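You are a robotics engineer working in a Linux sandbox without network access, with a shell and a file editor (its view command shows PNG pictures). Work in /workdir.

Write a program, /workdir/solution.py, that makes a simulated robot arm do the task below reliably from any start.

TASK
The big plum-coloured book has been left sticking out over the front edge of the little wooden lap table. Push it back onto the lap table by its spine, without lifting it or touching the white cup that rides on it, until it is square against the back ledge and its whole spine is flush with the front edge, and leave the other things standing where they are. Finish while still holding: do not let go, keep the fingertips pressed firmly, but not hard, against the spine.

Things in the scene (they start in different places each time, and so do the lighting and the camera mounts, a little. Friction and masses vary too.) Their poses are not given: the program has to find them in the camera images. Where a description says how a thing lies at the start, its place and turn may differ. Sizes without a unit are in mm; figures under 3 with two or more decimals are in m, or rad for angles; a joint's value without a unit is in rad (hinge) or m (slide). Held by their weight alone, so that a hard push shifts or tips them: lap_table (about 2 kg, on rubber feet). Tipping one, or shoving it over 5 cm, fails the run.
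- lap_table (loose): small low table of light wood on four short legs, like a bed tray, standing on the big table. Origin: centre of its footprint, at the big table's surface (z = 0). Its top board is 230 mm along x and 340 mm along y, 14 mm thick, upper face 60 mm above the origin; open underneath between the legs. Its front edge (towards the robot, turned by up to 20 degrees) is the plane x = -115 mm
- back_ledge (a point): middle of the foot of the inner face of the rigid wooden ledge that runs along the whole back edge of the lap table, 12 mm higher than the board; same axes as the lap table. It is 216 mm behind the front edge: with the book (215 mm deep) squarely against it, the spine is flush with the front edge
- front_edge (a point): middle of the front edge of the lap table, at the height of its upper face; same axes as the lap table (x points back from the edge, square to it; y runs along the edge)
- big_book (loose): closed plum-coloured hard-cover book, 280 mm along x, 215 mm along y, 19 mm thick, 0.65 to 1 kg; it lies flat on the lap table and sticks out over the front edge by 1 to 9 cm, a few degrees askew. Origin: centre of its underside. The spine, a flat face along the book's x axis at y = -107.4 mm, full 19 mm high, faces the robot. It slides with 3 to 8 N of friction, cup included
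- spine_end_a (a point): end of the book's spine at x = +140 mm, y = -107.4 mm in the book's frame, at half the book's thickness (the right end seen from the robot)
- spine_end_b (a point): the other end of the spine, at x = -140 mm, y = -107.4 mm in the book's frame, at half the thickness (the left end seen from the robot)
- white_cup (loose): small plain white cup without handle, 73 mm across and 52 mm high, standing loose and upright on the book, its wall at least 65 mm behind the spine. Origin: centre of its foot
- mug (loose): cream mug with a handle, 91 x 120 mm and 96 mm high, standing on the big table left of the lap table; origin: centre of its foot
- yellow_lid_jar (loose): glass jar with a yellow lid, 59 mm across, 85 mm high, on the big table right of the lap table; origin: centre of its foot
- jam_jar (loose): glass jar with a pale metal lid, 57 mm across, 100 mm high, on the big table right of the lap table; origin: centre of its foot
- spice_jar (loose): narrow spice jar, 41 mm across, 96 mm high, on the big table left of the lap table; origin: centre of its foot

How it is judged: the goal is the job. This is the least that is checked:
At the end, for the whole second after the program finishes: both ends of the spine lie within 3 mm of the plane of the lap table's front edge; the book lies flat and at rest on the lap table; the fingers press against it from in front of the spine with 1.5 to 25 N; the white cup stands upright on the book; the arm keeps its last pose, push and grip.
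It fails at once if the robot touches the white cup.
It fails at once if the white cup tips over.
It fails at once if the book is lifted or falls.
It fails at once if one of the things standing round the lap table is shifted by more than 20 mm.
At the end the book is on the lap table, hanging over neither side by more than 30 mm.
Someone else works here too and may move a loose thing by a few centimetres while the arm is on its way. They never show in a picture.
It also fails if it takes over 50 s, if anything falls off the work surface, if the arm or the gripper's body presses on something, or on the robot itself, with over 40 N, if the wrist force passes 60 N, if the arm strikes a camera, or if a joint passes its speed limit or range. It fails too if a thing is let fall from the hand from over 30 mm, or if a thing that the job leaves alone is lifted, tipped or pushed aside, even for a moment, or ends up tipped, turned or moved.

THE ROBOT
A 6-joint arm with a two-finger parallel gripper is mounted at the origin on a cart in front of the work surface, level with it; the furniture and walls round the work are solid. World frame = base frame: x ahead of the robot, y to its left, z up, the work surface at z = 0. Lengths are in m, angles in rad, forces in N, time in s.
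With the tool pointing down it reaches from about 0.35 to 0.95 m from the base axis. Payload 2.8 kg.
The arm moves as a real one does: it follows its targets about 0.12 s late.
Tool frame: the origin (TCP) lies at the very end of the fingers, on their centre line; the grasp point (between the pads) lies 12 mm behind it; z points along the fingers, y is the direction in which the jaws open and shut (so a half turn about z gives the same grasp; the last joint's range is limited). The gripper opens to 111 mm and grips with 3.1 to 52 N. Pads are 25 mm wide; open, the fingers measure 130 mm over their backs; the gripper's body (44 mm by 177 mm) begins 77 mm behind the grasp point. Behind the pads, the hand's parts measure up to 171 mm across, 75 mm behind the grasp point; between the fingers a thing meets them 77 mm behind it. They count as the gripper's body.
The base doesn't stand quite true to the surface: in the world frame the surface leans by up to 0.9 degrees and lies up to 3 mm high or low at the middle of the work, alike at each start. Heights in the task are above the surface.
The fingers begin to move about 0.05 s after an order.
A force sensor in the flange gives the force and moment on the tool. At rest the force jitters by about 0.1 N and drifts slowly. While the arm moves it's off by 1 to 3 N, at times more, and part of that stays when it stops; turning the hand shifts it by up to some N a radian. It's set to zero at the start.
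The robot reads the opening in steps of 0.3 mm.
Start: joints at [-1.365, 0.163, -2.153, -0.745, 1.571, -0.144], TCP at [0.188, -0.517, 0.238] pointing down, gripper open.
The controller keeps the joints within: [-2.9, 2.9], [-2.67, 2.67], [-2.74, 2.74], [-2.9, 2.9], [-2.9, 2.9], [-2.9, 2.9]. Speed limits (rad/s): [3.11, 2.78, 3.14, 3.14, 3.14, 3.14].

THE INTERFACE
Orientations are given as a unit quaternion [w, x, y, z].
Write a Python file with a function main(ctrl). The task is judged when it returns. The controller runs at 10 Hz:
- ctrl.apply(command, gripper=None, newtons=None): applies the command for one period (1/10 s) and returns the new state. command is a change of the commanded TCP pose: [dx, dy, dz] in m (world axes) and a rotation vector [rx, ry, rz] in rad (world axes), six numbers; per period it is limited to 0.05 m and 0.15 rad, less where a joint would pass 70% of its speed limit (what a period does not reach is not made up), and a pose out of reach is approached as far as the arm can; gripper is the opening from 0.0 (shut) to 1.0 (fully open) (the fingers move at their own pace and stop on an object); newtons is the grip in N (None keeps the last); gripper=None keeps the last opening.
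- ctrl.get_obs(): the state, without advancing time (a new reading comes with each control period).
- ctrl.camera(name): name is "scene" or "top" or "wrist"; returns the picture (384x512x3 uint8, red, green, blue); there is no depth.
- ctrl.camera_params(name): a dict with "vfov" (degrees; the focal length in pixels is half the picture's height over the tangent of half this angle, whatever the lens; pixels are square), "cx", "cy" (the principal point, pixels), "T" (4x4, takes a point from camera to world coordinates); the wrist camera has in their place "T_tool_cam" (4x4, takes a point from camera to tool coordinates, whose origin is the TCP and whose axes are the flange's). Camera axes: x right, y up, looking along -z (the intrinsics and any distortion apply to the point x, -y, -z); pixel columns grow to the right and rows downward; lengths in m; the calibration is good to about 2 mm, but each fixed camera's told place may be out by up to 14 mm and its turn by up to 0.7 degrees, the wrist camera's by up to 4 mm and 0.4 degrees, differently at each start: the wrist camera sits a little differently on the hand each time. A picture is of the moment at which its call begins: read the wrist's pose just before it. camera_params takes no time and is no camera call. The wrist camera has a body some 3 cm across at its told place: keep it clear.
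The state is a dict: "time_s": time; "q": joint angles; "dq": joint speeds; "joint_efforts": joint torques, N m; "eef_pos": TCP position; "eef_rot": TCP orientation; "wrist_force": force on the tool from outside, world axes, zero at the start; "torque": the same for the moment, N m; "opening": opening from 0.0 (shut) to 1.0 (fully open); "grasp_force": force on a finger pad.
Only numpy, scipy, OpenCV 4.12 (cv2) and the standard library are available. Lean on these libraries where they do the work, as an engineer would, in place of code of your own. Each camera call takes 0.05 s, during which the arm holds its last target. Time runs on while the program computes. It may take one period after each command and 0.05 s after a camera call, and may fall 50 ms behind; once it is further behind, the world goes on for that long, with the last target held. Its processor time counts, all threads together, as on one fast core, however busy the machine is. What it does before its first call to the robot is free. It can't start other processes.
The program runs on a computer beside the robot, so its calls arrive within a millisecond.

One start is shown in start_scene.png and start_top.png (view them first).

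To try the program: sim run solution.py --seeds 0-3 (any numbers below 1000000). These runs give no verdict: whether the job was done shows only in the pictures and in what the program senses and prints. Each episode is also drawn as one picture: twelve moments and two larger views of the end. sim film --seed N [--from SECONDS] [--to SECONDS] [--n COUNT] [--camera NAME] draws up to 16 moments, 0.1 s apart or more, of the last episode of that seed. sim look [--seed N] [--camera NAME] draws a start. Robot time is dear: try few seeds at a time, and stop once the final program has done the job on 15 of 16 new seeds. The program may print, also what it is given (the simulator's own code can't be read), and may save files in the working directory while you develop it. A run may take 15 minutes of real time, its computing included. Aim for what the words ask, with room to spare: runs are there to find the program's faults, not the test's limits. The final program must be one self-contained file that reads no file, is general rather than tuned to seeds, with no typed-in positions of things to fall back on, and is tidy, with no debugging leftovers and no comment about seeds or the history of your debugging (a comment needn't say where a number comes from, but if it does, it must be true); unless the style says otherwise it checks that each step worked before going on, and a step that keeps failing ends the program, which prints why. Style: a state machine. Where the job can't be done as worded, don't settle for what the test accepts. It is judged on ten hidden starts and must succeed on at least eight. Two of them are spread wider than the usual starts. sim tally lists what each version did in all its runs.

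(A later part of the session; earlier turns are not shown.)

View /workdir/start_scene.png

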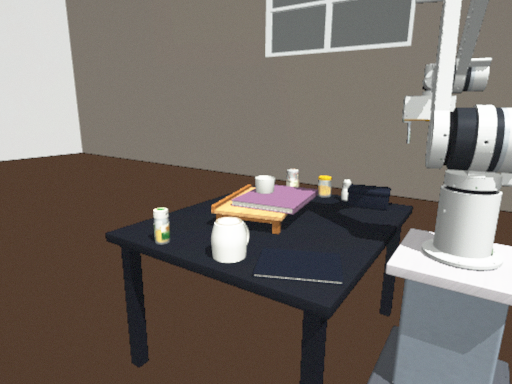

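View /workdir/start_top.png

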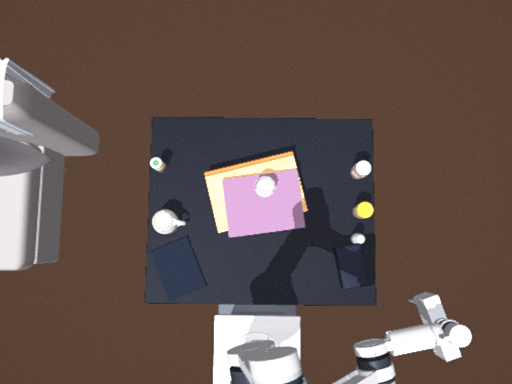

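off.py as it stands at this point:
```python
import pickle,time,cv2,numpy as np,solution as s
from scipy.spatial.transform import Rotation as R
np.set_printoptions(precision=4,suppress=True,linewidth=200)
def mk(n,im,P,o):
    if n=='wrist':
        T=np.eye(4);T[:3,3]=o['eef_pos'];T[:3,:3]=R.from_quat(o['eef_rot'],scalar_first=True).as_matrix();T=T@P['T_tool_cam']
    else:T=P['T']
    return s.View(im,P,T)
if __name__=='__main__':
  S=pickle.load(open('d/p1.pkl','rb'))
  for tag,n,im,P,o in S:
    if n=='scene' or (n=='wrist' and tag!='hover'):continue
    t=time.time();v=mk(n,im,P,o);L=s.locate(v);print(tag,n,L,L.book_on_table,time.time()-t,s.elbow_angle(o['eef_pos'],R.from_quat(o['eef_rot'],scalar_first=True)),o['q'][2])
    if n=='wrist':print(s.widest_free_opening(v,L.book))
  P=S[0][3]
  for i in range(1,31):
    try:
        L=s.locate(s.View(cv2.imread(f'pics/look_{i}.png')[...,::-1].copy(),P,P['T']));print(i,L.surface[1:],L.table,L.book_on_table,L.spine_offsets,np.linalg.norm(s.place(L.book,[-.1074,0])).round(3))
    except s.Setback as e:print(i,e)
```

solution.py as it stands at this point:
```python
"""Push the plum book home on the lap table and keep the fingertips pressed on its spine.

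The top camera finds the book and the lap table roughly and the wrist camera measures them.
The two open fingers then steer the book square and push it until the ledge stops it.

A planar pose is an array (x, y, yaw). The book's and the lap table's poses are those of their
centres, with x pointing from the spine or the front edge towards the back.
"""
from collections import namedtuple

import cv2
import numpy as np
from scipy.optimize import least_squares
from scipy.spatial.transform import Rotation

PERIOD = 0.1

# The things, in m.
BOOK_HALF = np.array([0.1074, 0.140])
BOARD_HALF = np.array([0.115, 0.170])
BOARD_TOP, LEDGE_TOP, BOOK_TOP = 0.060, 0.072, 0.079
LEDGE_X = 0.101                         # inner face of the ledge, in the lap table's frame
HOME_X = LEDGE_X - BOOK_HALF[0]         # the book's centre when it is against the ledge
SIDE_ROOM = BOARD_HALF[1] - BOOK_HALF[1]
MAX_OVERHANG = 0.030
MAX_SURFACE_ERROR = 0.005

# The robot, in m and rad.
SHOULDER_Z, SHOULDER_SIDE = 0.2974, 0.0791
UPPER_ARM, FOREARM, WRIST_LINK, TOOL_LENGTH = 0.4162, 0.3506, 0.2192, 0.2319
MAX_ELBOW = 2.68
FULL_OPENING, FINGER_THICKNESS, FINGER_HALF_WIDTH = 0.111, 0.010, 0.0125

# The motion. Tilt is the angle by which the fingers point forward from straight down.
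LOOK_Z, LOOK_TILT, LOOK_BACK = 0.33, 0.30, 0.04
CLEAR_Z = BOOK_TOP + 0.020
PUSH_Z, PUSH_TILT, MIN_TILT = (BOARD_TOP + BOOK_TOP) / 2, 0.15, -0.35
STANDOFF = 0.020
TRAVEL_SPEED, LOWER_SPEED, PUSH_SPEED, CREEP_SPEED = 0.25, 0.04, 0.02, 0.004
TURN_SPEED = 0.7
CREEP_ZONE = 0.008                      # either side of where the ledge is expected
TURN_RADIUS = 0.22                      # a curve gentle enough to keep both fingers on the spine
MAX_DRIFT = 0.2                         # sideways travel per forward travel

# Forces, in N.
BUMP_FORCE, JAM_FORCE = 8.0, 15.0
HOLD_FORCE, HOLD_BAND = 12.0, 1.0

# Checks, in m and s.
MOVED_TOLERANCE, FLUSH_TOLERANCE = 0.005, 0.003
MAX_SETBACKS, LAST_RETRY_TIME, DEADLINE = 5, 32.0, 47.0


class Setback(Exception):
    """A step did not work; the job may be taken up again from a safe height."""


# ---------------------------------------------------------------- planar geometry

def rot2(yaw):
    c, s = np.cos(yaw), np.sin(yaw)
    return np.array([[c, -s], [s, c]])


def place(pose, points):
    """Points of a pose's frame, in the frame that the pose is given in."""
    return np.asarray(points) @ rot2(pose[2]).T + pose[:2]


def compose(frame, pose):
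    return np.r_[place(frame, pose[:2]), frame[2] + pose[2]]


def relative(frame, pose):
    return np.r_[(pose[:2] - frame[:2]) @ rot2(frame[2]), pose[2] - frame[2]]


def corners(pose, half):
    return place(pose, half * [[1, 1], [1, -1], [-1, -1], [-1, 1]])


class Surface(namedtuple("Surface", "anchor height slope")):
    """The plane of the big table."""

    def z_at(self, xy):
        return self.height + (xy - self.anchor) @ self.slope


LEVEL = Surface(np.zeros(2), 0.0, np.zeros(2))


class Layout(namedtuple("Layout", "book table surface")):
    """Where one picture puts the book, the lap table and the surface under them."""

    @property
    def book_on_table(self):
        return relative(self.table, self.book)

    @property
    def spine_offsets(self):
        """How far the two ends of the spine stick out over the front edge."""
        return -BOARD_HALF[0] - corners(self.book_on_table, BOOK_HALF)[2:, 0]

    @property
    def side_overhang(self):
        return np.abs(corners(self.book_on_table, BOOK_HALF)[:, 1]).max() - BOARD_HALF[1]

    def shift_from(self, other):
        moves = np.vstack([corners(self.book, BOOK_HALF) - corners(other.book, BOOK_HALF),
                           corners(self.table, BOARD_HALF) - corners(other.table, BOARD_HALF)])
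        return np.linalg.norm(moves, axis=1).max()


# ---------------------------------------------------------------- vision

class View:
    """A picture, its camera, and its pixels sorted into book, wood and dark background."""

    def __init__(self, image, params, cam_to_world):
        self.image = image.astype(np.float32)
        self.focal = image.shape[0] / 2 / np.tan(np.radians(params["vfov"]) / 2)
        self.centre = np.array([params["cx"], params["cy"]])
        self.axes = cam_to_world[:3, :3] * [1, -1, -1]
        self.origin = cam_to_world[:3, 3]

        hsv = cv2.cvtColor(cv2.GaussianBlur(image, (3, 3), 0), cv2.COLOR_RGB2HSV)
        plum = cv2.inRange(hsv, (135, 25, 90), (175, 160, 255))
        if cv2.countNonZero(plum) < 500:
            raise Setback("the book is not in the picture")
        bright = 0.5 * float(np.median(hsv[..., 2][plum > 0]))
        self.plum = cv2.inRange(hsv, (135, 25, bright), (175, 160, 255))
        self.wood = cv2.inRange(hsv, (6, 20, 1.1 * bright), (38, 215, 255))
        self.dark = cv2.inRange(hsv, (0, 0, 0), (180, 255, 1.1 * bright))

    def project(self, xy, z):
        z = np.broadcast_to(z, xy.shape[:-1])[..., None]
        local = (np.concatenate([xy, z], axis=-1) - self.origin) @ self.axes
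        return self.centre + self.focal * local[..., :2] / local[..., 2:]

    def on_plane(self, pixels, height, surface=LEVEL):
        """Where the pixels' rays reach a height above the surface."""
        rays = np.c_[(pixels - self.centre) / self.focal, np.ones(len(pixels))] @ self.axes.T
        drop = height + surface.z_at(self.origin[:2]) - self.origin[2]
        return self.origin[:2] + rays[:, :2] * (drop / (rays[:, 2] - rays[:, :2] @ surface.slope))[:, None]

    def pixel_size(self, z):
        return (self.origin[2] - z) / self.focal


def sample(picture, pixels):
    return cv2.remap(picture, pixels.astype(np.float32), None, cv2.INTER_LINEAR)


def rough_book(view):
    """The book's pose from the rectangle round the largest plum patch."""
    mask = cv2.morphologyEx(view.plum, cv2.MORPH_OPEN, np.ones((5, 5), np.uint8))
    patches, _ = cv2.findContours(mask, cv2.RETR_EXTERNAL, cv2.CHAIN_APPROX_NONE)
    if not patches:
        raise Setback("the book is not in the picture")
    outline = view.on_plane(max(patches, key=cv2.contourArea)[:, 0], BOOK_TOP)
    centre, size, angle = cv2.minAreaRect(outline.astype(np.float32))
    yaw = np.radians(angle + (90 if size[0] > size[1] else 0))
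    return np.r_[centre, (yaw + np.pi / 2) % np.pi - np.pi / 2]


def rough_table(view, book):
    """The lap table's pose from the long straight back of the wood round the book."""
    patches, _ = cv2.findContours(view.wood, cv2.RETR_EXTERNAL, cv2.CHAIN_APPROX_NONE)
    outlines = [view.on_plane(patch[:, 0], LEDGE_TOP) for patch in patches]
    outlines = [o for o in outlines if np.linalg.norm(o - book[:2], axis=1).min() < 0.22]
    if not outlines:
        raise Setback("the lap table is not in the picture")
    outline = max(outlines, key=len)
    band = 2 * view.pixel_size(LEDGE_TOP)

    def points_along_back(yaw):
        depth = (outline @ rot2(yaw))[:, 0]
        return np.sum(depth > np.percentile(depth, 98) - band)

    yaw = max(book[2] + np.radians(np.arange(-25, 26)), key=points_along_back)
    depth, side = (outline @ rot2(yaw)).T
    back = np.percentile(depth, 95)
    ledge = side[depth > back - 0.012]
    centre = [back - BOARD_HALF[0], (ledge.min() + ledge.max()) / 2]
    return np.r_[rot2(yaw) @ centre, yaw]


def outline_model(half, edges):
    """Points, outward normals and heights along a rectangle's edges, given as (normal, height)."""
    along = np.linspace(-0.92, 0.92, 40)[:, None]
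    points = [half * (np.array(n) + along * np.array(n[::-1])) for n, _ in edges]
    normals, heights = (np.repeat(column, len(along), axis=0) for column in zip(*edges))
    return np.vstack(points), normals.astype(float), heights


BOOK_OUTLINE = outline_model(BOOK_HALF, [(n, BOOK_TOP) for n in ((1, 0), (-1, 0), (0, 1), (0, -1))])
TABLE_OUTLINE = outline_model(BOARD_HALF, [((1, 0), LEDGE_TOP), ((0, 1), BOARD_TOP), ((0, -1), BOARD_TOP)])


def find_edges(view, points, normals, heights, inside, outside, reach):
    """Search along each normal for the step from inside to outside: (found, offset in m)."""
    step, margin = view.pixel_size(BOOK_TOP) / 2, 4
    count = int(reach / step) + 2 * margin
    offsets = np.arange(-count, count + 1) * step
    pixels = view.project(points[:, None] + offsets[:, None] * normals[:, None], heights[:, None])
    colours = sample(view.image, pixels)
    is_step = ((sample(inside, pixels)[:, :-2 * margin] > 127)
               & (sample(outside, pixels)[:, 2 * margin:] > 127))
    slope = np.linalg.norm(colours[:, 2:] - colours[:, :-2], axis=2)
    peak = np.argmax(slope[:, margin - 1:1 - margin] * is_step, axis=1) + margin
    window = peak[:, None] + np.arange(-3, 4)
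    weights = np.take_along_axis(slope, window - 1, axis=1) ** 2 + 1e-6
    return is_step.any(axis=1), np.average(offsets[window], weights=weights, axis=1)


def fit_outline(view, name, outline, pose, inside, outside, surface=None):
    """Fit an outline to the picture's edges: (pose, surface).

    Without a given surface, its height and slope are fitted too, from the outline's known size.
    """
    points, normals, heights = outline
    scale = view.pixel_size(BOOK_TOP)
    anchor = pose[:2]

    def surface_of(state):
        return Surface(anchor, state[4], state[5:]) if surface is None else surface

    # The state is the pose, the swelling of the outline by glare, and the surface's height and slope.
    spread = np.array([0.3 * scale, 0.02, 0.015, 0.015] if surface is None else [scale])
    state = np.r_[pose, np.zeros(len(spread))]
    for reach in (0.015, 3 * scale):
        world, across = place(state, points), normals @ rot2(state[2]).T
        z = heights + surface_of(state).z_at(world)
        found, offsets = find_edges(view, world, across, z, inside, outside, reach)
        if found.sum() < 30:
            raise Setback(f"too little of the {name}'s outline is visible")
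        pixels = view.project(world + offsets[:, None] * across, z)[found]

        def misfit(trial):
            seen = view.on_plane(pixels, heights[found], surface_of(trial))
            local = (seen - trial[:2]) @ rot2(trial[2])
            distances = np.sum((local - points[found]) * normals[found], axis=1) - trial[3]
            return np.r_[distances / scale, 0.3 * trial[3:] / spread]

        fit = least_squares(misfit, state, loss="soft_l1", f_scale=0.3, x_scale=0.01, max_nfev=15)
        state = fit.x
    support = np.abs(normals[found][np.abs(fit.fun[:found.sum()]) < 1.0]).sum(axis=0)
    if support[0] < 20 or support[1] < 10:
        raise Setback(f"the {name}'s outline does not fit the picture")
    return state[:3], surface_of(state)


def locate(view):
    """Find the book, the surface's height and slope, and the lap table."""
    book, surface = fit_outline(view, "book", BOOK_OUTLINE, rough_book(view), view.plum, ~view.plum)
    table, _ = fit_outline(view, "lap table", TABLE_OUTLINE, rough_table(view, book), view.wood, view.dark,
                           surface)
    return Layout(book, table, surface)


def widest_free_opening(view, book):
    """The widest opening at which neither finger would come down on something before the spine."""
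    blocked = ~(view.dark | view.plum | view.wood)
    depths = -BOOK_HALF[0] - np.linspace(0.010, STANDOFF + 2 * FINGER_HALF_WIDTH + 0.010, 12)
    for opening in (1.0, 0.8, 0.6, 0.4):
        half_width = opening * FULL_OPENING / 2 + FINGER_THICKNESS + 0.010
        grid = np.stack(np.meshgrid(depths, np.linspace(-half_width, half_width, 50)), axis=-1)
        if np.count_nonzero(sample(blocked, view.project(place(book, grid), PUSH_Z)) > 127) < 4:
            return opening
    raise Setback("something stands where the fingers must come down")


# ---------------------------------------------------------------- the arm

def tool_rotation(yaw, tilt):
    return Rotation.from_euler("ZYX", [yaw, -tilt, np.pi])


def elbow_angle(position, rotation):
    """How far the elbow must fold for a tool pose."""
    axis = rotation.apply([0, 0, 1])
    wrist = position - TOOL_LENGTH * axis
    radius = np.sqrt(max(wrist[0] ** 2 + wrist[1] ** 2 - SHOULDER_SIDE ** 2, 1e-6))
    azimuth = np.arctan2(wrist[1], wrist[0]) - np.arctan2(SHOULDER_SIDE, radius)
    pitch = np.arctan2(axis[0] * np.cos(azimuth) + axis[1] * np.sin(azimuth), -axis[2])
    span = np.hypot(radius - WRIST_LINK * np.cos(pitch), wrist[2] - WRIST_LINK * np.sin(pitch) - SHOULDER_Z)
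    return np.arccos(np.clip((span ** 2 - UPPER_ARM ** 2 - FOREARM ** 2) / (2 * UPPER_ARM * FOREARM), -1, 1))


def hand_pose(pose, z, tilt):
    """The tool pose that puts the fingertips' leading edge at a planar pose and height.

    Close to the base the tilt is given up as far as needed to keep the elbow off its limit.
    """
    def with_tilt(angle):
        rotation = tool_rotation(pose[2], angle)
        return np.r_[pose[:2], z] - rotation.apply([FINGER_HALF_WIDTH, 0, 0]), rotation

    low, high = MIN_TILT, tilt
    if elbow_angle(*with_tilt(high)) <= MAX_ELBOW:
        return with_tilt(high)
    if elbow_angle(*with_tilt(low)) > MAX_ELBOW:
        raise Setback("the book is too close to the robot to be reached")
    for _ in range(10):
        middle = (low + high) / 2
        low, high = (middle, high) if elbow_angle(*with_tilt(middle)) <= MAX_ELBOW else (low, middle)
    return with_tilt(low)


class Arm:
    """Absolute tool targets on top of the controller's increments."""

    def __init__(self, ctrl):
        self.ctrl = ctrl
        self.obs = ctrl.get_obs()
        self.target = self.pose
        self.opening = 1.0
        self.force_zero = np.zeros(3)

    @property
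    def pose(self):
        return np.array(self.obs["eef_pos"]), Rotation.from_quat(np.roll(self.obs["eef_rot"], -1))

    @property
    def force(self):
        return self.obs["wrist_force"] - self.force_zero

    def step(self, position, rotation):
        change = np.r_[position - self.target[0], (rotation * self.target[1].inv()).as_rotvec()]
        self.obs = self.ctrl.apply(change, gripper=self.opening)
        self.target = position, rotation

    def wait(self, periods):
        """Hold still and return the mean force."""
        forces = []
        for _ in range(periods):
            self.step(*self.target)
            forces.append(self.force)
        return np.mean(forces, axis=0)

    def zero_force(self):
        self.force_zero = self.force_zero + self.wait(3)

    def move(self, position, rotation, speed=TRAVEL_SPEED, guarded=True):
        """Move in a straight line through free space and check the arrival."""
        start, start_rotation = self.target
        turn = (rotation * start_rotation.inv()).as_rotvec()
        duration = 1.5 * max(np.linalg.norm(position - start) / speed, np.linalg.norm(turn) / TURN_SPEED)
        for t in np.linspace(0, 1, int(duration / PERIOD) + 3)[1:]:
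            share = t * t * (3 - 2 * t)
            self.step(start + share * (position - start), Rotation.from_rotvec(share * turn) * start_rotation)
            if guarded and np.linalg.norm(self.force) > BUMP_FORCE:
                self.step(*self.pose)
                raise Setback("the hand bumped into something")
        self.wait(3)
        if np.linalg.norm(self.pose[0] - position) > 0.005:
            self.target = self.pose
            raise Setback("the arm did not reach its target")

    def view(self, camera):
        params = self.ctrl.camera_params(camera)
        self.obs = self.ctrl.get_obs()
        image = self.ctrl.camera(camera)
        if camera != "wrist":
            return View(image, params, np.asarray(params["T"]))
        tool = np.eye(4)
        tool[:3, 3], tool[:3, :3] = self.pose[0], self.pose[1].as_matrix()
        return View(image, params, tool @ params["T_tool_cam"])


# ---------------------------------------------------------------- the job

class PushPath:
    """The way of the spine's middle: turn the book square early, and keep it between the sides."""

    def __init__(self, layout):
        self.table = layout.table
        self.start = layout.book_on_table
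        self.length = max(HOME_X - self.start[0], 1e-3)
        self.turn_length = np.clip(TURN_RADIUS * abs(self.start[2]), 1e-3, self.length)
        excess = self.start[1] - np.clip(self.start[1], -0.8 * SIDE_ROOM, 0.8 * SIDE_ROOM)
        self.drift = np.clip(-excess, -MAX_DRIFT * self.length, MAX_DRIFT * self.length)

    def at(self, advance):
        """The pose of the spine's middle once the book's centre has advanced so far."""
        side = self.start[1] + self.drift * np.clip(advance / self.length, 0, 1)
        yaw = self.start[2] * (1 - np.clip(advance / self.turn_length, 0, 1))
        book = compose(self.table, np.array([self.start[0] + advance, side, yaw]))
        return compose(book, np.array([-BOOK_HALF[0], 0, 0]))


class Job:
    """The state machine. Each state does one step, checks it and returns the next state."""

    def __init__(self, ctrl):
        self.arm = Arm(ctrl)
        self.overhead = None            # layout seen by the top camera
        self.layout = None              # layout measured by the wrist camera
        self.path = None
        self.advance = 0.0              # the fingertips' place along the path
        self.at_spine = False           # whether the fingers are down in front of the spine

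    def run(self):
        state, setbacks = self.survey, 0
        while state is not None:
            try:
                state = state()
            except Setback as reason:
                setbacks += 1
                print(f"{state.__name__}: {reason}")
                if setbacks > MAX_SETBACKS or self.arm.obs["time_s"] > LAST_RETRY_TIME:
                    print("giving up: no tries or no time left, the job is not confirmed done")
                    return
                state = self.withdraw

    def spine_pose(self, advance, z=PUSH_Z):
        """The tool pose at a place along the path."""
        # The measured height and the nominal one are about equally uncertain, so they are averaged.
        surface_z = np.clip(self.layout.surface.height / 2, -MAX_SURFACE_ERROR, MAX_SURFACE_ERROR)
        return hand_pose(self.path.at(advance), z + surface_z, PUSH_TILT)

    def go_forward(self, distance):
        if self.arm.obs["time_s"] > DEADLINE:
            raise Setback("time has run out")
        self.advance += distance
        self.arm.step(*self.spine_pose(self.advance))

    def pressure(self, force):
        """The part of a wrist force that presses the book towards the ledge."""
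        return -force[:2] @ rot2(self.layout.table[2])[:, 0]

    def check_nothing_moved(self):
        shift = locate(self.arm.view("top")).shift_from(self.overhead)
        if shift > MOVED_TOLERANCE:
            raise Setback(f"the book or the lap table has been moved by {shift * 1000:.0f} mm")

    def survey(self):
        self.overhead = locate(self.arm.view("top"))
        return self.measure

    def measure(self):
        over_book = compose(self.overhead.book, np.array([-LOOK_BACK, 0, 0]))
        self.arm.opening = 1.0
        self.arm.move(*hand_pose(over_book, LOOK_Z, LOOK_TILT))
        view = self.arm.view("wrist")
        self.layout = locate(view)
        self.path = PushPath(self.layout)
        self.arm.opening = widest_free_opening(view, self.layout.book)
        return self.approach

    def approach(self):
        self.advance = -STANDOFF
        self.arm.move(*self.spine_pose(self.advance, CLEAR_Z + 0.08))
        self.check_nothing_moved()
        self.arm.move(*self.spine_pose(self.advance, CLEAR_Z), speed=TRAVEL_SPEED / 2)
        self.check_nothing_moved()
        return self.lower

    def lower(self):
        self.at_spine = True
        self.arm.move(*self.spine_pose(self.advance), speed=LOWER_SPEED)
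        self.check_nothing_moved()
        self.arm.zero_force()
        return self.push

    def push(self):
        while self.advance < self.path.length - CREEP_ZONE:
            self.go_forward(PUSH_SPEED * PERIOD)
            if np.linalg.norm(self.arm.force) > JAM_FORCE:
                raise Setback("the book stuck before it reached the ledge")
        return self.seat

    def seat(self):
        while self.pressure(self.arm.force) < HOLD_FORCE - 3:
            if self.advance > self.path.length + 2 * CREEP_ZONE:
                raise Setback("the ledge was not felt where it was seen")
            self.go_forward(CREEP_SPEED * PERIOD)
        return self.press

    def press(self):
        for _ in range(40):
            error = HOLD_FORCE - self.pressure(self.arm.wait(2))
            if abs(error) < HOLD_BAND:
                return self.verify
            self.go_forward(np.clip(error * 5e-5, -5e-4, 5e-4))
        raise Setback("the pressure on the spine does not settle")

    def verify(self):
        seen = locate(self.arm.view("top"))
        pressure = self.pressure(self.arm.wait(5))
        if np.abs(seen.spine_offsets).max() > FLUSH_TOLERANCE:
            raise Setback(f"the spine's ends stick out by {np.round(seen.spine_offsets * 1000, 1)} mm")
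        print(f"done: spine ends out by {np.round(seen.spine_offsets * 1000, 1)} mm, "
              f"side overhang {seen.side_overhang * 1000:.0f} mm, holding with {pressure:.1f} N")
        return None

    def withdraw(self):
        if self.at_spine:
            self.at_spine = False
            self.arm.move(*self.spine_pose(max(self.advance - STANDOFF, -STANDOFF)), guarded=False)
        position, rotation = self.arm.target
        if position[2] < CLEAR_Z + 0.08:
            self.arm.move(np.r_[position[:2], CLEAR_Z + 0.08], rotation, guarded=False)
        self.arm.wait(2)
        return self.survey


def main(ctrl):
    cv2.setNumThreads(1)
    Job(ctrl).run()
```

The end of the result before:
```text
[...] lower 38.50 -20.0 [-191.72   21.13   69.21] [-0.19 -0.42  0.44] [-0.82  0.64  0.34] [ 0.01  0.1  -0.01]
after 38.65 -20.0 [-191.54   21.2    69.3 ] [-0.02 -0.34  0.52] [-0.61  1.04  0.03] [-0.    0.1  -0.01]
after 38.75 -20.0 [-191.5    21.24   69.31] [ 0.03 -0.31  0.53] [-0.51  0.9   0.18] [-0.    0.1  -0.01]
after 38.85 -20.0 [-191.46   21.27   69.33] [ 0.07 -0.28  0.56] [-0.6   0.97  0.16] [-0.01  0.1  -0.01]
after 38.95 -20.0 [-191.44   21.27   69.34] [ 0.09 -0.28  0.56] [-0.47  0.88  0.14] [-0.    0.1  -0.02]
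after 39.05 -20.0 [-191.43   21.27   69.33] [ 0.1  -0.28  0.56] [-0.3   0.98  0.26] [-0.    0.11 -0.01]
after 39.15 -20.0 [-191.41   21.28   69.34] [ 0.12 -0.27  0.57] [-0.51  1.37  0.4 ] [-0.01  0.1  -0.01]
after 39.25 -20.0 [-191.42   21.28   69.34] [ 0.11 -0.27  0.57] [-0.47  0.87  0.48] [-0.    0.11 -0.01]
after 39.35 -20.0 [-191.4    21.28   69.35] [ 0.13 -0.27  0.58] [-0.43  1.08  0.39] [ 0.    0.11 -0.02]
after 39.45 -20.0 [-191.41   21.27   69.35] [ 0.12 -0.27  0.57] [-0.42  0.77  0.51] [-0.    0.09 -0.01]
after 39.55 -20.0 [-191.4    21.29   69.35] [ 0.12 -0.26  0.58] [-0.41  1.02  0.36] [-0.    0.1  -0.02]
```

```bash
cd /workdir; cp d/run_0.62*.pkl d/static.pkl; rm d/run_*; cat > edges.py <<'E'
import pickle,cv2,numpy as np,solution as s,sys
from off import mk
log,shots,T=pickle.load(open('d/static.pkl','rb'))
W=[x for x in shots if x[0]=='wrist']; Tp=[x for x in shots if x[0]=='top']
out=[]
for sh,k,roi in((W[0],3,(110,0,430,320)),(W[3],3,(110,0,430,320)),(Tp[0],8,(175,130,295,250)),(Tp[1],8,(175,130,295,250))):
    v=mk(*sh); L=s.locate(v); im=cv2.resize(sh[1][roi[1]:roi[3],roi[0]:roi[2],::-1],None,fx=k,fy=k,interpolation=cv2.INTER_NEAREST)
    for (p,n,h),pose,i,o in((s.BOOK_OUTLINE,L.book,v.plum,~v.plum),(s.TABLE_OUTLINE,L.table,v.wood,v.dark)):
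        w=s.place(pose,p);a=n@s.rot2(pose[2]).T;z=h+L.surface.z_at(w);f,of=s.find_edges(v,w,a,z,i,o,3*v.pixel_size(.079))
        for e in range(0,len(f),40):print(np.where(f,of/v.pixel_size(.079),np.nan)[e:e+40:2].round(1))
        for q in v.project(w+of[:,None]*a,z)[f]: cv2.circle(im,tuple(((q-roi[:2]+.5)*k).astype(int)),2,(0,255,0),-1)
    out.append(im);print()
cv2.imwrite('m.png',np.vstack([np.hstack(out[:2]),np.hstack(out[2:])]))
E
python3 edges.py
```

View /workdir/m.png

```text
[-0.2 -0.   0.2 -0.   0.1 -0.2 -0.1 -0.2 -0.1 -0.1 -0.1  0.2 -0.2 -0.1 -0.2 -0.1 -0.2 -0.1  0.1 -0.1]
[ nan  0.2 -0.   0.   0.1 -0.  -0.2 -0.2 -0.2 -0.2 -0.2 -0.2 -0.2 -0.1 -0.1 -0.   0.   0.  -0.2 -0.1]
[ nan  nan  nan  nan -0.1 -0.1  0.  -0.1 -0.1 -0.1  0.   0.  -0.2  0.1  0.1 -0.1 -0.1 -0.1 -0.2 -0.3]
[ 1.1 -0.6  1.   1.  -0.6  1.3 -0.7 -0.7  0.8 -0.2 -0.2 -0.2 -0.3 -0.3 -0.1  0.1  0.1  0.  -0.  -0.2]
[-0.3 -0.3 -0.7 -0.5 -0.3 -0.6 -0.5 -0.6 -0.6 -0.5 -0.4 -0.6 -0.5 -0.5 -0.5 -0.5 -0.3 -0.6 -0.5 -0.3]
[-0.3 -0.3 -0.2 -0.4 -0.5 -0.6 -0.4 -0.3 -0.3 -0.6 -0.7 -0.6 -0.5 -0.5 -0.4 -0.6 -0.5 -0.7 -0.7 -0.6]
[ 1.7 -0.8 -0.8 -0.8 -0.7 -0.6 -0.4 -0.5 -0.6 -0.7 -0.5 -0.4 -0.3 -0.4 -0.6 -0.5 -0.4 -0.3 -0.2 -0.3]

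[-0.2 -0.1 -0.   0.  -0.1  0.1  0.3 -0.3 -0.2 -0.1 -0.1 -0.3 -0.2 -0.1 -0.3 -0.2 -0.2  0.  -0.3 -0.2]
[-0.3 -0.1 -0.1 -0.1 -0.1 -0.1 -0.  -0.1 -0.1 -0.1 -0.1 -0.1 -0.1 -0.1 -0.1 -0.1 -0.1 -0.2 -0.3 -0.3]
[ nan  nan -6.5 -6.2  0.6  0.4  0.3  0.4  0.2  0.1  0.  -0.   0.2 -0.1 -0.1 -0.4 -0.5 -0.3 -0.5 -0.7]
[-0.1  0.   0.1  0.   0.4  0.4 -1.1 -0.6  0.6 -0.6 -0.4 -0.4 -0.2 -0.1 -0.1  0.2  0.3 -0.7 -0.8 -1.2]
[-1.2 -1.2 -1.1 -1.3 -1.2 -1.1 -0.9 -1.2 -1.2 -0.7 -1.2 -1.2 -1.  -1.1 -1.2 -1.  -0.9 -1.1 -1.1 -1. ]
[ nan -0.2 -0.2 -0.5 -0.6 -0.8 -0.7 -0.7 -1.  -1.  -1.3 -1.2 -1.1 -1.3 -1.5 -1.6 -1.7 -1.8 -1.7 -1.7]
[-0.1 -2.9 -2.7 -2.5 -2.2 -1.9 -1.8 -1.9 -1.6 -1.4 -1.  -0.9 -0.8 -0.6 -0.4 -0.2  0.1  0.1  0.2  0.4]

[-0.6 -0.7 -0.8 -0.9 -0.9 -0.7 -0.8 -0.8 -0.7 -0.8 -1.  -0.7 -0.9 -0.9 -0.7 -0.9 -1.  -1.1 -0.7 -0.9]
[-0.8 -0.8 -0.8 -0.7 -0.9 -0.8 -0.7 -0.8 -0.9 -0.8 -0.9 -0.9 -0.7 -0.7 -0.9 -0.8 -0.9 -1.  -0.8 -1. ]
[-0.4 -0.4 -0.5 -1.1 -1.1 -1.  -1.1 -1.1 -1.  -1.1 -0.8 -0.9 -0.8 -0.7 -0.7 -0.6 -0.8 -0.6 -0.9 -0.6]
[-1.  -1.2  0.3 -0.5 -0.4  0.1 -1.1 -1.1  0.1 -0.4 -0.3  0.4 -1.1 -0.2 -1.8 -1.6 -1.5 -1.7 -1.5 -1.5]
[-1.  -1.1 -1.2 -1.2 -1.2 -1.2 -1.2 -1.1 -1.1 -1.2 -1.1 -1.2 -1.1 -1.2 -1.2 -0.9 -0.8 -0.9 -1.  -1.1]
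[-1.2 -1.2 -1.4 -1.1 -1.1 -1.  -1.2 -1.2 -1.3 -1.  -1.1 -1.1 -1.2 -1.1 -1.  -1.1 -1.  -1.3 -1.  -0.8]
[-1.3 -1.2 -1.  -1.2 -1.2 -1.  -1.  -1.3 -1.1 -0.9 -1.  -1.2 -1.3 -1.1 -1.  -1.2 -1.2 -0.9 -1.  -1.1]

[ 0.1 -0.2 -0.2  0.1 -0.  -0.  -0.   0.   0.  -0.  -0.2  0.1 -0.1 -0.1  0.  -0.  -0.1 -0.3  0.4  0.2]
[-0.  -0.   0.2  0.1  0.   0.1  0.1  0.1  0.1  0.2 -0.  -1.  -2.7 -2.8 -2.9  0.1  0.  -0.   0.2  0.1]
[ 0.8  0.7  0.7 -0.2 -0.2 -0.2 -0.2 -0.3 -0.1 -0.3 -0.  -0.1  0.1 -0.2  0.2  0.   0.1  0.  -0.1  0. ]
[-0.2  0.3  0.   0.9  0.9  0.3  1.4  0.2  0.3  0.1  0.4 -0.4  0.2  0.4  0.1 -0.3 -0.2 -0.3 -0.2 -0.5]
[0.5 0.4 0.3 0.4 0.4 0.4 0.5 0.5 0.4 0.4 0.5 0.5 0.5 0.5 0.4 0.5 0.5 0.5 0.6 0.5]
[0.5 0.4 0.2 0.6 0.5 0.5 0.3 0.4 0.3 0.5 0.4 0.4 0.4 0.6 0.6 0.4 0.5 0.5 0.7 0.4]
[0.3 0.4 0.5 0.5 0.4 0.5 0.6 0.4 0.4 0.6 0.5 0.4 0.3 0.5 0.5 0.4 0.5 0.6 0.5 0.4]
```

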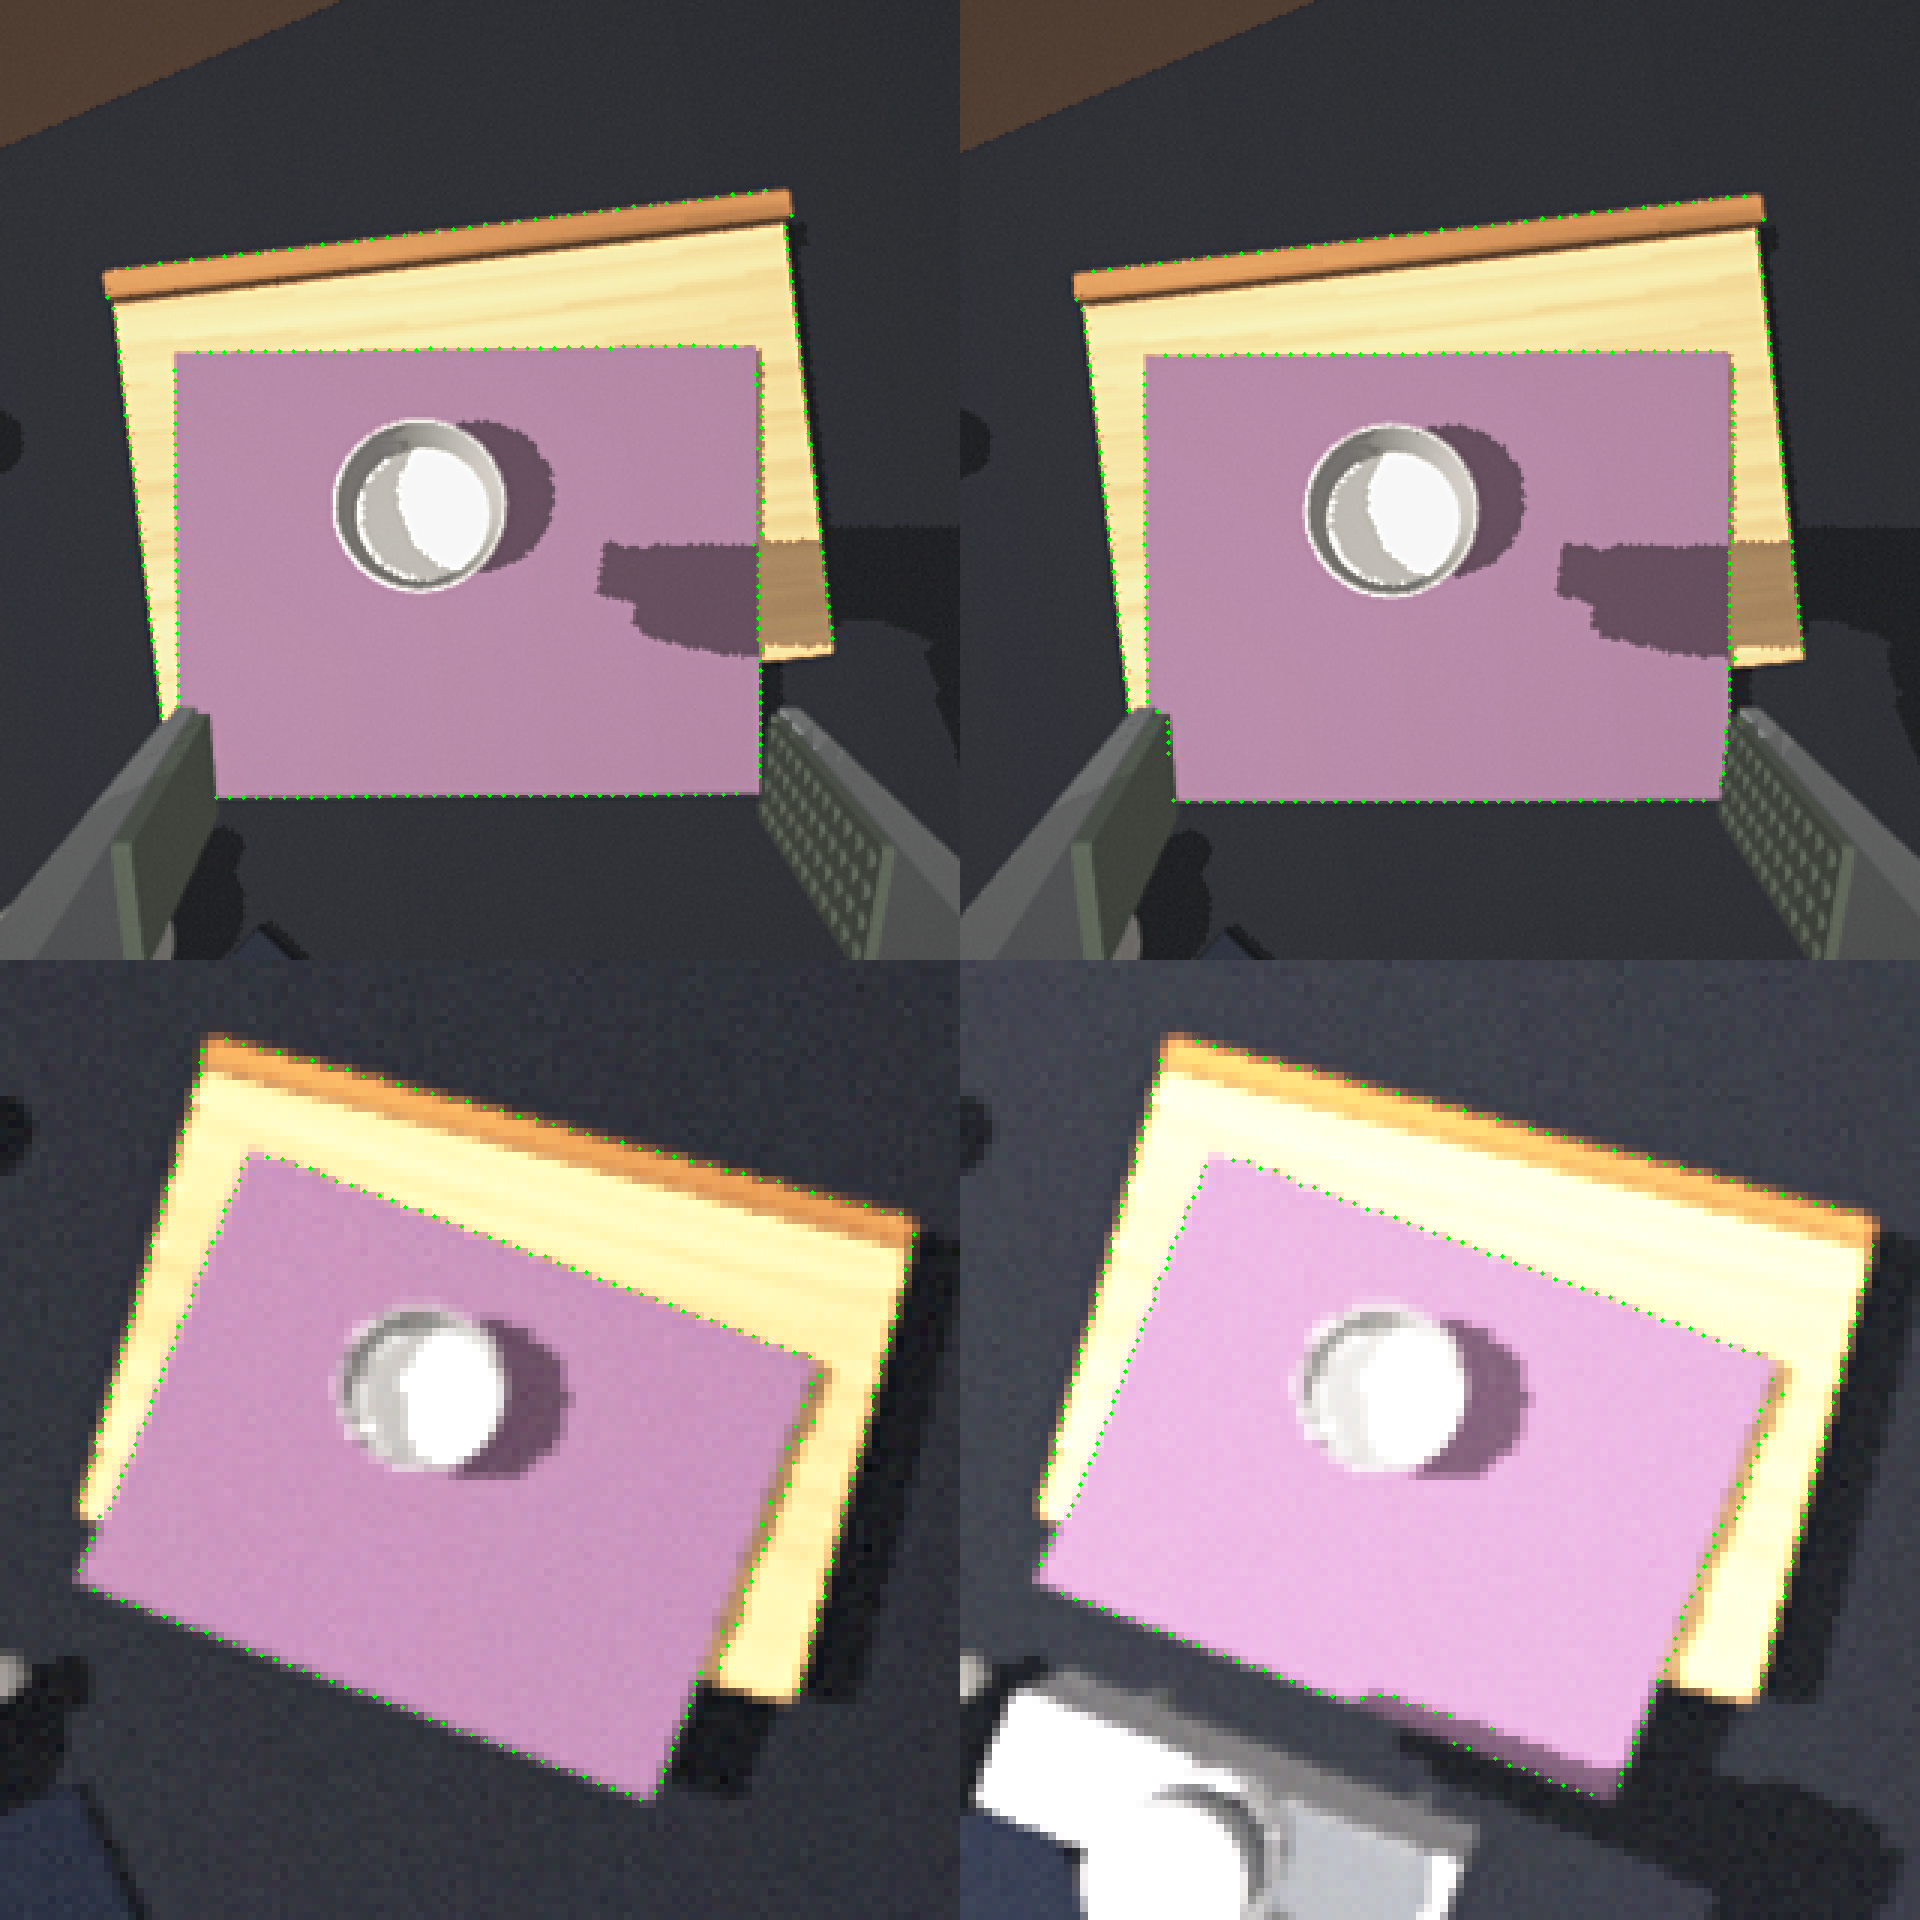

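```bash
cd /workdir; python3 - <<'E'
s=open('solution.py').read()
a=s.index('def outline_model'); b=s.index('def widest_free_opening')
s=s[:a]+'''class Outline:
    """Points along some edges of a rectangle; an edge is given as (outward normal, height)."""

    def __init__(self, name, half, edges):
        along = np.linspace(-0.92, 0.92, 40)[:, None]
        self.name = name
        self.points = np.vstack([half * (np.array(n) + along * np.array(n[::-1])) for n, _ in edges])
        self.normals = np.repeat([n for n, _ in edges], len(along), axis=0)
        self.heights = np.repeat([z for _, z in edges], len(along))


BOOK_OUTLINE = Outline("book", BOOK_HALF, [(n, BOOK_TOP) for n in ((1, 0), (-1, 0), (0, 1), (0, -1))])
TABLE_OUTLINE = Outline("lap table", BOARD_HALF,
                        [((1, 0), LEDGE_TOP), ((0, 1), BOARD_TOP), ((0, -1), BOARD_TOP)])


class Edges:
    """The picture's edge points near an outline: where `shade` falls between two classes of pixel."""

    def __init__(self, view, outline, pose, surface, reach, shade, inside, outside):
        points, normals = place(pose, outline.points), outline.normals @ rot2(pose[2]).T
        z = outline.heights + surface.z_at(points)
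        step, margin = view.pixel_size / 2, 4
        count = int(reach / step) + 2 * margin
        offsets = np.arange(-count, count + 1) * step
        scans = view.project(points[:, None] + offsets[:, None] * normals[:, None], z[:, None])
        is_step = ((sample(inside, scans)[:, :-2 * margin] > 127)
                   & (sample(outside, scans)[:, 2 * margin:] > 127))
        fall = np.maximum(-np.gradient(sample(shade, scans), axis=1), 1e-3)
        peak = np.argmax(fall[:, margin:-margin] * is_step, axis=1) + margin
        window = peak[:, None] + np.arange(-3, 4)
        offset = np.average(offsets[window], weights=np.take_along_axis(fall, window, axis=1) ** 2, axis=1)
        self.view, self.outline, self.found = view, outline, is_step.any(axis=1)
        self.pixels = view.project(points + offset[:, None] * normals, z)

    def misfit(self, pose, surface, swell):
        """How far the edge points lie outside the outline, in pixels."""
        seen = self.view.on_plane(self.pixels, self.outline.heights, surface)
        away = (seen - pose[:2]) @ rot2(pose[2]) - self.outline.points
        return (np.sum(away * self.outline.normals, axis=1) / self.view.pixel_size - swell)[self.found]

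    def check(self, pose, surface, swell):
        agreeing = np.abs(self.misfit(pose, surface, swell)) < 1.0
        lengthwise, sideways = np.abs(self.outline.normals[self.found][agreeing]).sum(axis=0)
        if lengthwise < 20 or sideways < 10:
            raise Setback(f"the {self.outline.name}'s outline does not fit the picture")


def locate(view):
    """Fit the outlines of the book and the lap table to a picture.

    From close by, their known sizes also give the height and slope of the surface. Each outline
    may be swollen by a part of a pixel, as glare does to it.
    """
    book = rough_book(view)
    close = view.pixel_size < 0.002
    spread = np.r_[0.15, 0.3, [0.01, 0.015, 0.015] if close else [1e-4] * 3]

    def unpack(state):
        surface = Surface(book[:2], state[8], state[9:])
        return (state[:3], surface, state[6]), (state[3:6], surface, state[7])

    state = np.r_[book, rough_table(view, book), np.zeros(5)]
    for reach, outlier in ((0.015, 2.0), (3 * view.pixel_size, 0.7)):
        of_book, of_table = unpack(state)
        edges = (Edges(view, BOOK_OUTLINE, *of_book[:2], reach, view.magenta, view.plum, ~view.plum),
                 Edges(view, TABLE_OUTLINE, *of_table[:2], reach, view.red, view.wood, view.dark))

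        def residuals(trial):
            misfit = np.concatenate([e.misfit(*values) for e, values in zip(edges, unpack(trial))])
            return np.r_[misfit / np.hypot(1, misfit / outlier), trial[6:] / spread]

        state = least_squares(residuals, state, x_scale=np.r_[[0.01] * 6, spread], max_nfev=12).x
    for edge, values in zip(edges, unpack(state)):
        edge.check(*values)
    return Layout(state[:3], state[3:6], unpack(state)[0][1])


'''+s[b:]
a=s.index('        hsv = cv2.cvtColor'); b=s.index('    def project')
s=s[:a]+'''        self.pixel_size = (self.origin[2] - BOOK_TOP) / self.focal

        self.red, green, blue = cv2.split(image.astype(np.float32))
        self.magenta = np.minimum(self.red, blue) - green
        hsv = cv2.cvtColor(cv2.GaussianBlur(image, (3, 3), 0), cv2.COLOR_RGB2HSV)
        cover = cv2.inRange(hsv, (135, 25, 100), (175, 160, 255)) > 0
        if cover.sum() < 500:
            raise Setback("the book is not in the picture")
        dim = 0.55 * float(np.median(hsv[..., 2][cover]))
        self.plum = cv2.compare(cv2.GaussianBlur(self.magenta, (3, 3), 0),
                                0.4 * float(np.median(self.magenta[cover])), cv2.CMP_GT)
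        self.wood = cv2.inRange(hsv, (6, 15, dim), (38, 215, 255))
        self.dark = cv2.inRange(hsv, (0, 0, 0), (180, 255, dim))

'''+s[b:]
s=s.replace("        self.image = image.astype(np.float32)\n","").replace("cam_to_world[:3, 3]\n\n        self.pixel_size","cam_to_world[:3, 3]\n        self.pixel_size")
s=s.replace('''
    def pixel_size(self, z):
        return (self.origin[2] - z) / self.focal
''','').replace("view.pixel_size(LEDGE_TOP)","view.pixel_size")
s=s.replace("LOOK_Z, LOOK_TILT, LOOK_BACK = 0.33, 0.30, 0.04","LOOK_Z, LOOK_TILT, LOOK_BACK = 0.35, 0.30, 0.09")
open('solution.py','w').write(s)
E
cat > off2.py <<'E'
import pickle,sys,time,numpy as np,solution as s
from off import mk
for f in sys.argv[1:]:
  log,shots,T=pickle.load(open(f,'rb'));ref=None;print(f)
  for sh in shots[:-2]:
    try:
        t=time.process_time();L=s.locate(mk(*sh))
    except s.Setback as e: print(sh[0],e);continue
    if ref is None: ref=L
    print(sh[0],'%.1f'%sh[3]['time_s'],L.table,L.book_on_table,L.spine_offsets,'%.4f'%L.surface.height,L.surface.slope,'%.4f'%L.shift_from(ref),'%.3f'%(time.process_time()-t))
E
OMP_NUM_THREADS=1 python3 off2.py d/static.pkl; python3 off.py | cut -c1-260
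```

```text
d/static.pkl
top 0.0 [ 0.6388  0.0694 -0.2883] [-0.0535  0.008  -0.104 ] [0.0599 0.0308] 0.0000 [0. 0.] 0.0000 0.047
wrist 4.8 [ 0.6226  0.0638 -0.2798] [-0.053   0.0089 -0.106 ] [0.0596 0.03  ] 0.0018 [ 0.0039 -0.0095] 0.0188 0.038
top 6.4 [ 0.639   0.0693 -0.289 ] [-0.0542  0.0075 -0.1021] [0.0603 0.0318] 0.0000 [0. 0.] 0.0009 0.039
top 7.2 [ 0.639   0.0693 -0.289 ] [-0.0542  0.0075 -0.1018] [0.0603 0.0318] 0.0000 [0. 0.] 0.0009 0.042
wrist 8.7 [ 0.6225  0.0638 -0.28  ] [-0.053   0.0089 -0.106 ] [0.0596 0.03  ] 0.0018 [ 0.0063 -0.009 ] 0.0189 0.046
top 10.2 [ 0.639   0.0693 -0.289 ] [-0.0542  0.0075 -0.102 ] [0.0603 0.0318] 0.0000 [0. 0.] 0.0009 0.039
top 11.7 [ 0.6388  0.0694 -0.2884] [-0.0535  0.0079 -0.1027] [0.0597 0.031 ] 0.0000 [0. 0.] 0.0003 0.037
top 12.8 [ 0.639   0.0693 -0.2891] [-0.0542  0.0075 -0.1017] [0.0602 0.0318] 0.0000 [0. 0.] 0.0009 0.038
wrist 14.4 [ 0.6225  0.0638 -0.28  ] [-0.053   0.0089 -0.1058] [0.0596 0.03  ] 0.0018 [ 0.006  -0.0101] 0.0189 0.045
top 15.9 [ 0.639   0.0693 -0.2889] [-0.0542  0.0075 -0.1022] [0.0603 0.0317] 0.0000 [0. 0.] 0.0008 0.040
top 17.4 [ 0.6388  0.0694 -0.2884] [-0.0535  0.008  -0.104 ] [0.0599 0.0308] 0.0000 [0. 0.] 0.0000 0.037
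top 19.1 [ 0.6388  0.0694 -0.2883] [-0.0536  0.0079 -0.1041] [0.06   0.0309] 0.0000 [0. 0.] 0.0002 0.035
top 20.9 [ 0.639   0.0693 -0.2892] [-0.0541  0.0075 -0.101 ] [0.0601 0.0319] 0.0000 [0. 0.] 0.0010 0.039
wrist 22.4 [ 0.6226  0.0639 -0.2799] [-0.053   0.009  -0.1071] [0.0598 0.0298] 0.0017 [ 0.006 -0.011] 0.0188 0.041
top 24.0 [ 0.639   0.0693 -0.2891] [-0.0542  0.0075 -0.1018] [0.0603 0.0318] 0.0000 [0. 0.] 0.0009 0.042
top 25.4 [ 0.6388  0.0694 -0.2884] [-0.0535  0.0079 -0.1037] [0.0598 0.0308] 0.0000 [0. 0.] 0.0001 0.042
top 26.6 [ 0.639   0.0693 -0.2891] [-0.0541  0.0075 -0.1011] [0.0601 0.0318] 0.0000 [0. 0.] 0.0010 0.042
wrist 28.1 [ 0.6225  0.0638 -0.2797] [-0.053   0.0089 -0.1059] [0.0596 0.03  ] 0.0018 [ 0.0066 -0.0101] 0.0190 0.043
top 29.7 [ 0.639   0.0693 -0.2891] [-0.0542  0.0075 -0.1019] [0.0603 0.0318] 0.0000 [0. 0.] 0.0009 0.038
top 31.1 [ 0.6388  0.0694 -0.2885] [-0.0535  0.0079 -0.1034] [0.0598 0.0309] 0.0000 [0. 0.] 0.0001 0.038
top 32.3 [ 0.639   0.0693 -0.289 ] [-0.0541  0.0075 -0.1014] [0.0601 0.0318] 0.0000 [0. 0.] 0.0009 0.036
wrist 33.9 [ 0.6225  0.0638 -0.2802] [-0.053   0.009  -0.1061] [0.0596 0.0299] 0.0016 [ 0.0063 -0.0099] 0.0189 0.035
top 35.4 [ 0.639   0.0693 -0.289 ] [-0.0542  0.0075 -0.1022] [0.0603 0.0318] 0.0000 [0. 0.] 0.0008 0.037
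top 36.9 [ 0.6388  0.0694 -0.2884] [-0.0535  0.0079 -0.103 ] [0.0597 0.0309] 0.0000 [0. 0.] 0.0002 0.037
top 38.5 [ 0.6388  0.0694 -0.2883] [-0.0536  0.008  -0.1043] [0.06   0.0308] 0.0000 [0. 0.] 0.0001 0.038
start top Layout(book=array([ 0.5898,  0.0922, -0.3923]), table=array([ 0.6388,  0.0694, -0.2883]), surface=Surface(anchor=array([0.5887, 0.093 ]), height=np.float64(4.553958262867473e-06), slope=array([0., 0.]))) [-0.0535  0.008  -0.104 ] 0.0393218994140625 2
hover top Layout(book=array([ 0.59  ,  0.0922, -0.3942]), table=array([ 0.6388,  0.0694, -0.2883]), surface=Surface(anchor=array([0.5897, 0.0954]), height=np.float64(4.3470490511334655e-06), slope=array([0., 0.]))) [-0.0533  0.0081 -0.1058] 0.03770518302917480
hover wrist Layout(book=array([ 0.5744,  0.0874, -0.3863]), table=array([ 0.6052,  0.0693, -0.2792]), surface=Surface(anchor=array([0.5749, 0.0868]), height=np.float64(0.001636218621744368), slope=array([ 0.0042, -0.0103]))) [-0.0346  0.0089 -0.1072] 0.0412154
1.0
mid top Layout(book=array([ 0.5895,  0.0922, -0.3926]), table=array([ 0.6389,  0.0694, -0.289 ]), surface=Surface(anchor=array([0.5887, 0.0931]), height=np.float64(4.261618957370943e-06), slope=array([0., 0.]))) [-0.0538  0.0078 -0.1036] 0.03686714172363281 2.
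low top Layout(book=array([ 0.5897,  0.0923, -0.3927]), table=array([ 0.6388,  0.0694, -0.2882]), surface=Surface(anchor=array([0.5888, 0.0932]), height=np.float64(4.49885654163942e-06), slope=array([0., 0.]))) [-0.0535  0.008  -0.1045] 0.03641057014465332 2.6
1 (np.float64(1.0234302174663926e-05), array([ 0., -0.])) [ 0.6663 -0.0187  0.3031] [-0.0663 -0.0021 -0.0223] [0.0618 0.0555] 0.505
2 (np.float64(4.553958262867473e-06), array([0., 0.])) [ 0.6388  0.0694 -0.2883] [-0.0535  0.008  -0.104 ] [0.0599 0.0308] 0.508
3 (np.float64(4.3659247456574274e-06), array([0., 0.])) [0.6187 0.0195 0.0424] [-0.0741 -0.0025 -0.0848] [0.0779 0.0542] 0.438
4 (np.float64(8.291490467306062e-06), array([ 0., -0.])) [ 0.6613 -0.0518 -0.297 ] [-0.0542 -0.005  -0.0795] [0.0573 0.0351] 0.508
5 (np.float64(2.223404262363871e-06), array([0., 0.])) [ 0.6606 -0.0155 -0.1632] [-0.0754 -0.0044 -0.108 ] [0.0823 0.0521] 0.482
6 (np.float64(3.408407069209612e-06), array([ 0., -0.])) [ 0.6789 -0.0696  0.0094] [-0.0649 -0.0031 -0.0119] [0.059  0.0556] 0.512
7 (np.float64(9.44646854017869e-06), array([ 0., -0.])) [ 0.6279 -0.0512 -0.1001] [-0.0394  0.0032  0.0354] [0.0267 0.0366] 0.483
8 (np.float64(4.408718797645238e-06), array([ 0., -0.])) [ 0.6214 -0.0492  0.073 ] [-0.0601 -0.015  -0.1029] [0.0663 0.0375] 0.46
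9 (np.float64(4.174885863388531e-06), array([ 0., -0.])) [ 0.6408 -0.0819 -0.3413] [-0.0774 -0.0127  0.0099] [0.0684 0.0712] 0.463
10 (np.float64(2.575051405140756e-06), array([0., 0.])) [ 0.6349  0.0694 -0.2497] [-0.0568 -0.0146  0.0823] [0.0373 0.0604] 0.478
11 (np.float64(9.482296333556734e-06), array([ 0., -0.])) [ 0.6    -0.0526 -0.368 ] [-0.0721  0.0168 -0.0881] [0.0763 0.0517] 0.444
12 (np.float64(2.223222708000002e-06), array([0., 0.])) [0.6386 0.0982 0.1469] [-0.0509  0.0112 -0.0864] [0.055  0.0308] 0.489
13 (np.float64(8.420659123359232e-06), array([0., 0.])) [ 0.6626  0.0498 -0.2053] [-0.0562  0.0095  0.0116] [0.0469 0.0502] 0.512
14 (np.float64(9.520096418318135e-06), array([0., 0.])) [0.5849 0.0604 0.2485] [-0.0516  0.0025  0.0494] [0.037  0.0508] 0.432
15 (np.float64(8.978961084259973e-06), array([0., 0.])) [ 0.6363  0.0434 -0.3422] [-0.0555 -0.0137 -0.0387] [0.0532 0.0424] 0.488
16 (np.float64(2.989333056032675e-06), array([ 0., -0.])) [ 0.6434 -0.0204 -0.324 ] [-0.0488  0.007  -0.0822] [0.0524 0.0294] 0.503
17 (np.float64(1.0052787723918888e-05), array([0., 0.])) [ 0.6189  0.0157 -0.1179] [-0.0376  0.0026  0.0381] [0.0246 0.0352] 0.476
18 (np.float64(2.2077114659118335e-06), array([ 0., -0.])) [ 0.6214 -0.0112 -0.314 ] [-0.0388  0.003   0.018 ] [0.0286 0.0337] 0.484
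19 (np.float64(2.300358316359842e-06), array([0., 0.])) [ 0.6362  0.0798 -0.318 ] [-0.0653  0.0091  0.0091] [0.0564 0.059 ] 0.495
20 (np.float64(6.70231341799938e-06), array([0., 0.])) [0.6369 0.0397 0.1154] [-0.0528 -0.0102 -0.026 ] [0.0488 0.0415] 0.479
21 (np.float64(2.8864670847686636e-06), array([0., 0.])) [ 0.6289 -0.0369 -0.3417] [-0.052   0.0198 -0.0928] [0.0569 0.031 ] 0.491
22 (np.float64(2.12815688298962e-06), array([ 0., -0.])) [0.6296 0.0375 0.0645] [-0.0599  0.0199  0.079 ] [0.0409 0.063 ] 0.464
23 (np.float64(4.626964465227229e-06), array([0., 0.])) [0.6279 0.0913 0.1857] [-0.0398  0.0042 -0.0005] [0.0323 0.0321] 0.487
24 (np.float64(7.78677771371983e-06), array([0., 0.])) [ 0.6152  0.0341 -0.0273] [-0.0555  0.0029 -0.0997] [0.0613 0.0334] 0.456
25 (np.float64(4.2757634204128986e-06), array([0., 0.])) [ 0.6405  0.0026 -0.1412] [-0.0772 -0.0132  0.0687] [0.0598 0.079 ] 0.455
26 (np.float64(4.017750812963815e-06), array([ 0., -0.])) [ 0.5903 -0.04    0.1225] [-0.0441  0.0021 -0.0795] [0.0473 0.025 ] 0.442
27 (np.float64(2.049050536710215e-06), array([ 0., -0.])) [ 0.6126 -0.1066 -0.1761] [-0.0405  0.012  -0.0705] [0.0425 0.0228] 0.475
28 (np.float64(8.698329469837206e-06), array([0., 0.])) [ 0.6459  0.0024 -0.335 ] [-0.0761 -0.0072  0.1073] [0.0529 0.0829] 0.469
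29 (np.float64(4.966992924026449e-06), array([ 0., -0.])) [ 0.6005 -0.03   -0.1946] [-0.0725 -0.0192 -0.0299] [0.0691 0.0607] 0.421
30 (np.float64(4.047769943858118e-06), array([ 0., -0.])) [ 0.6041 -0.0889  0.0179] [-0.0463  0.0159 -0.0917] [0.0511 0.0254] 0.455
```

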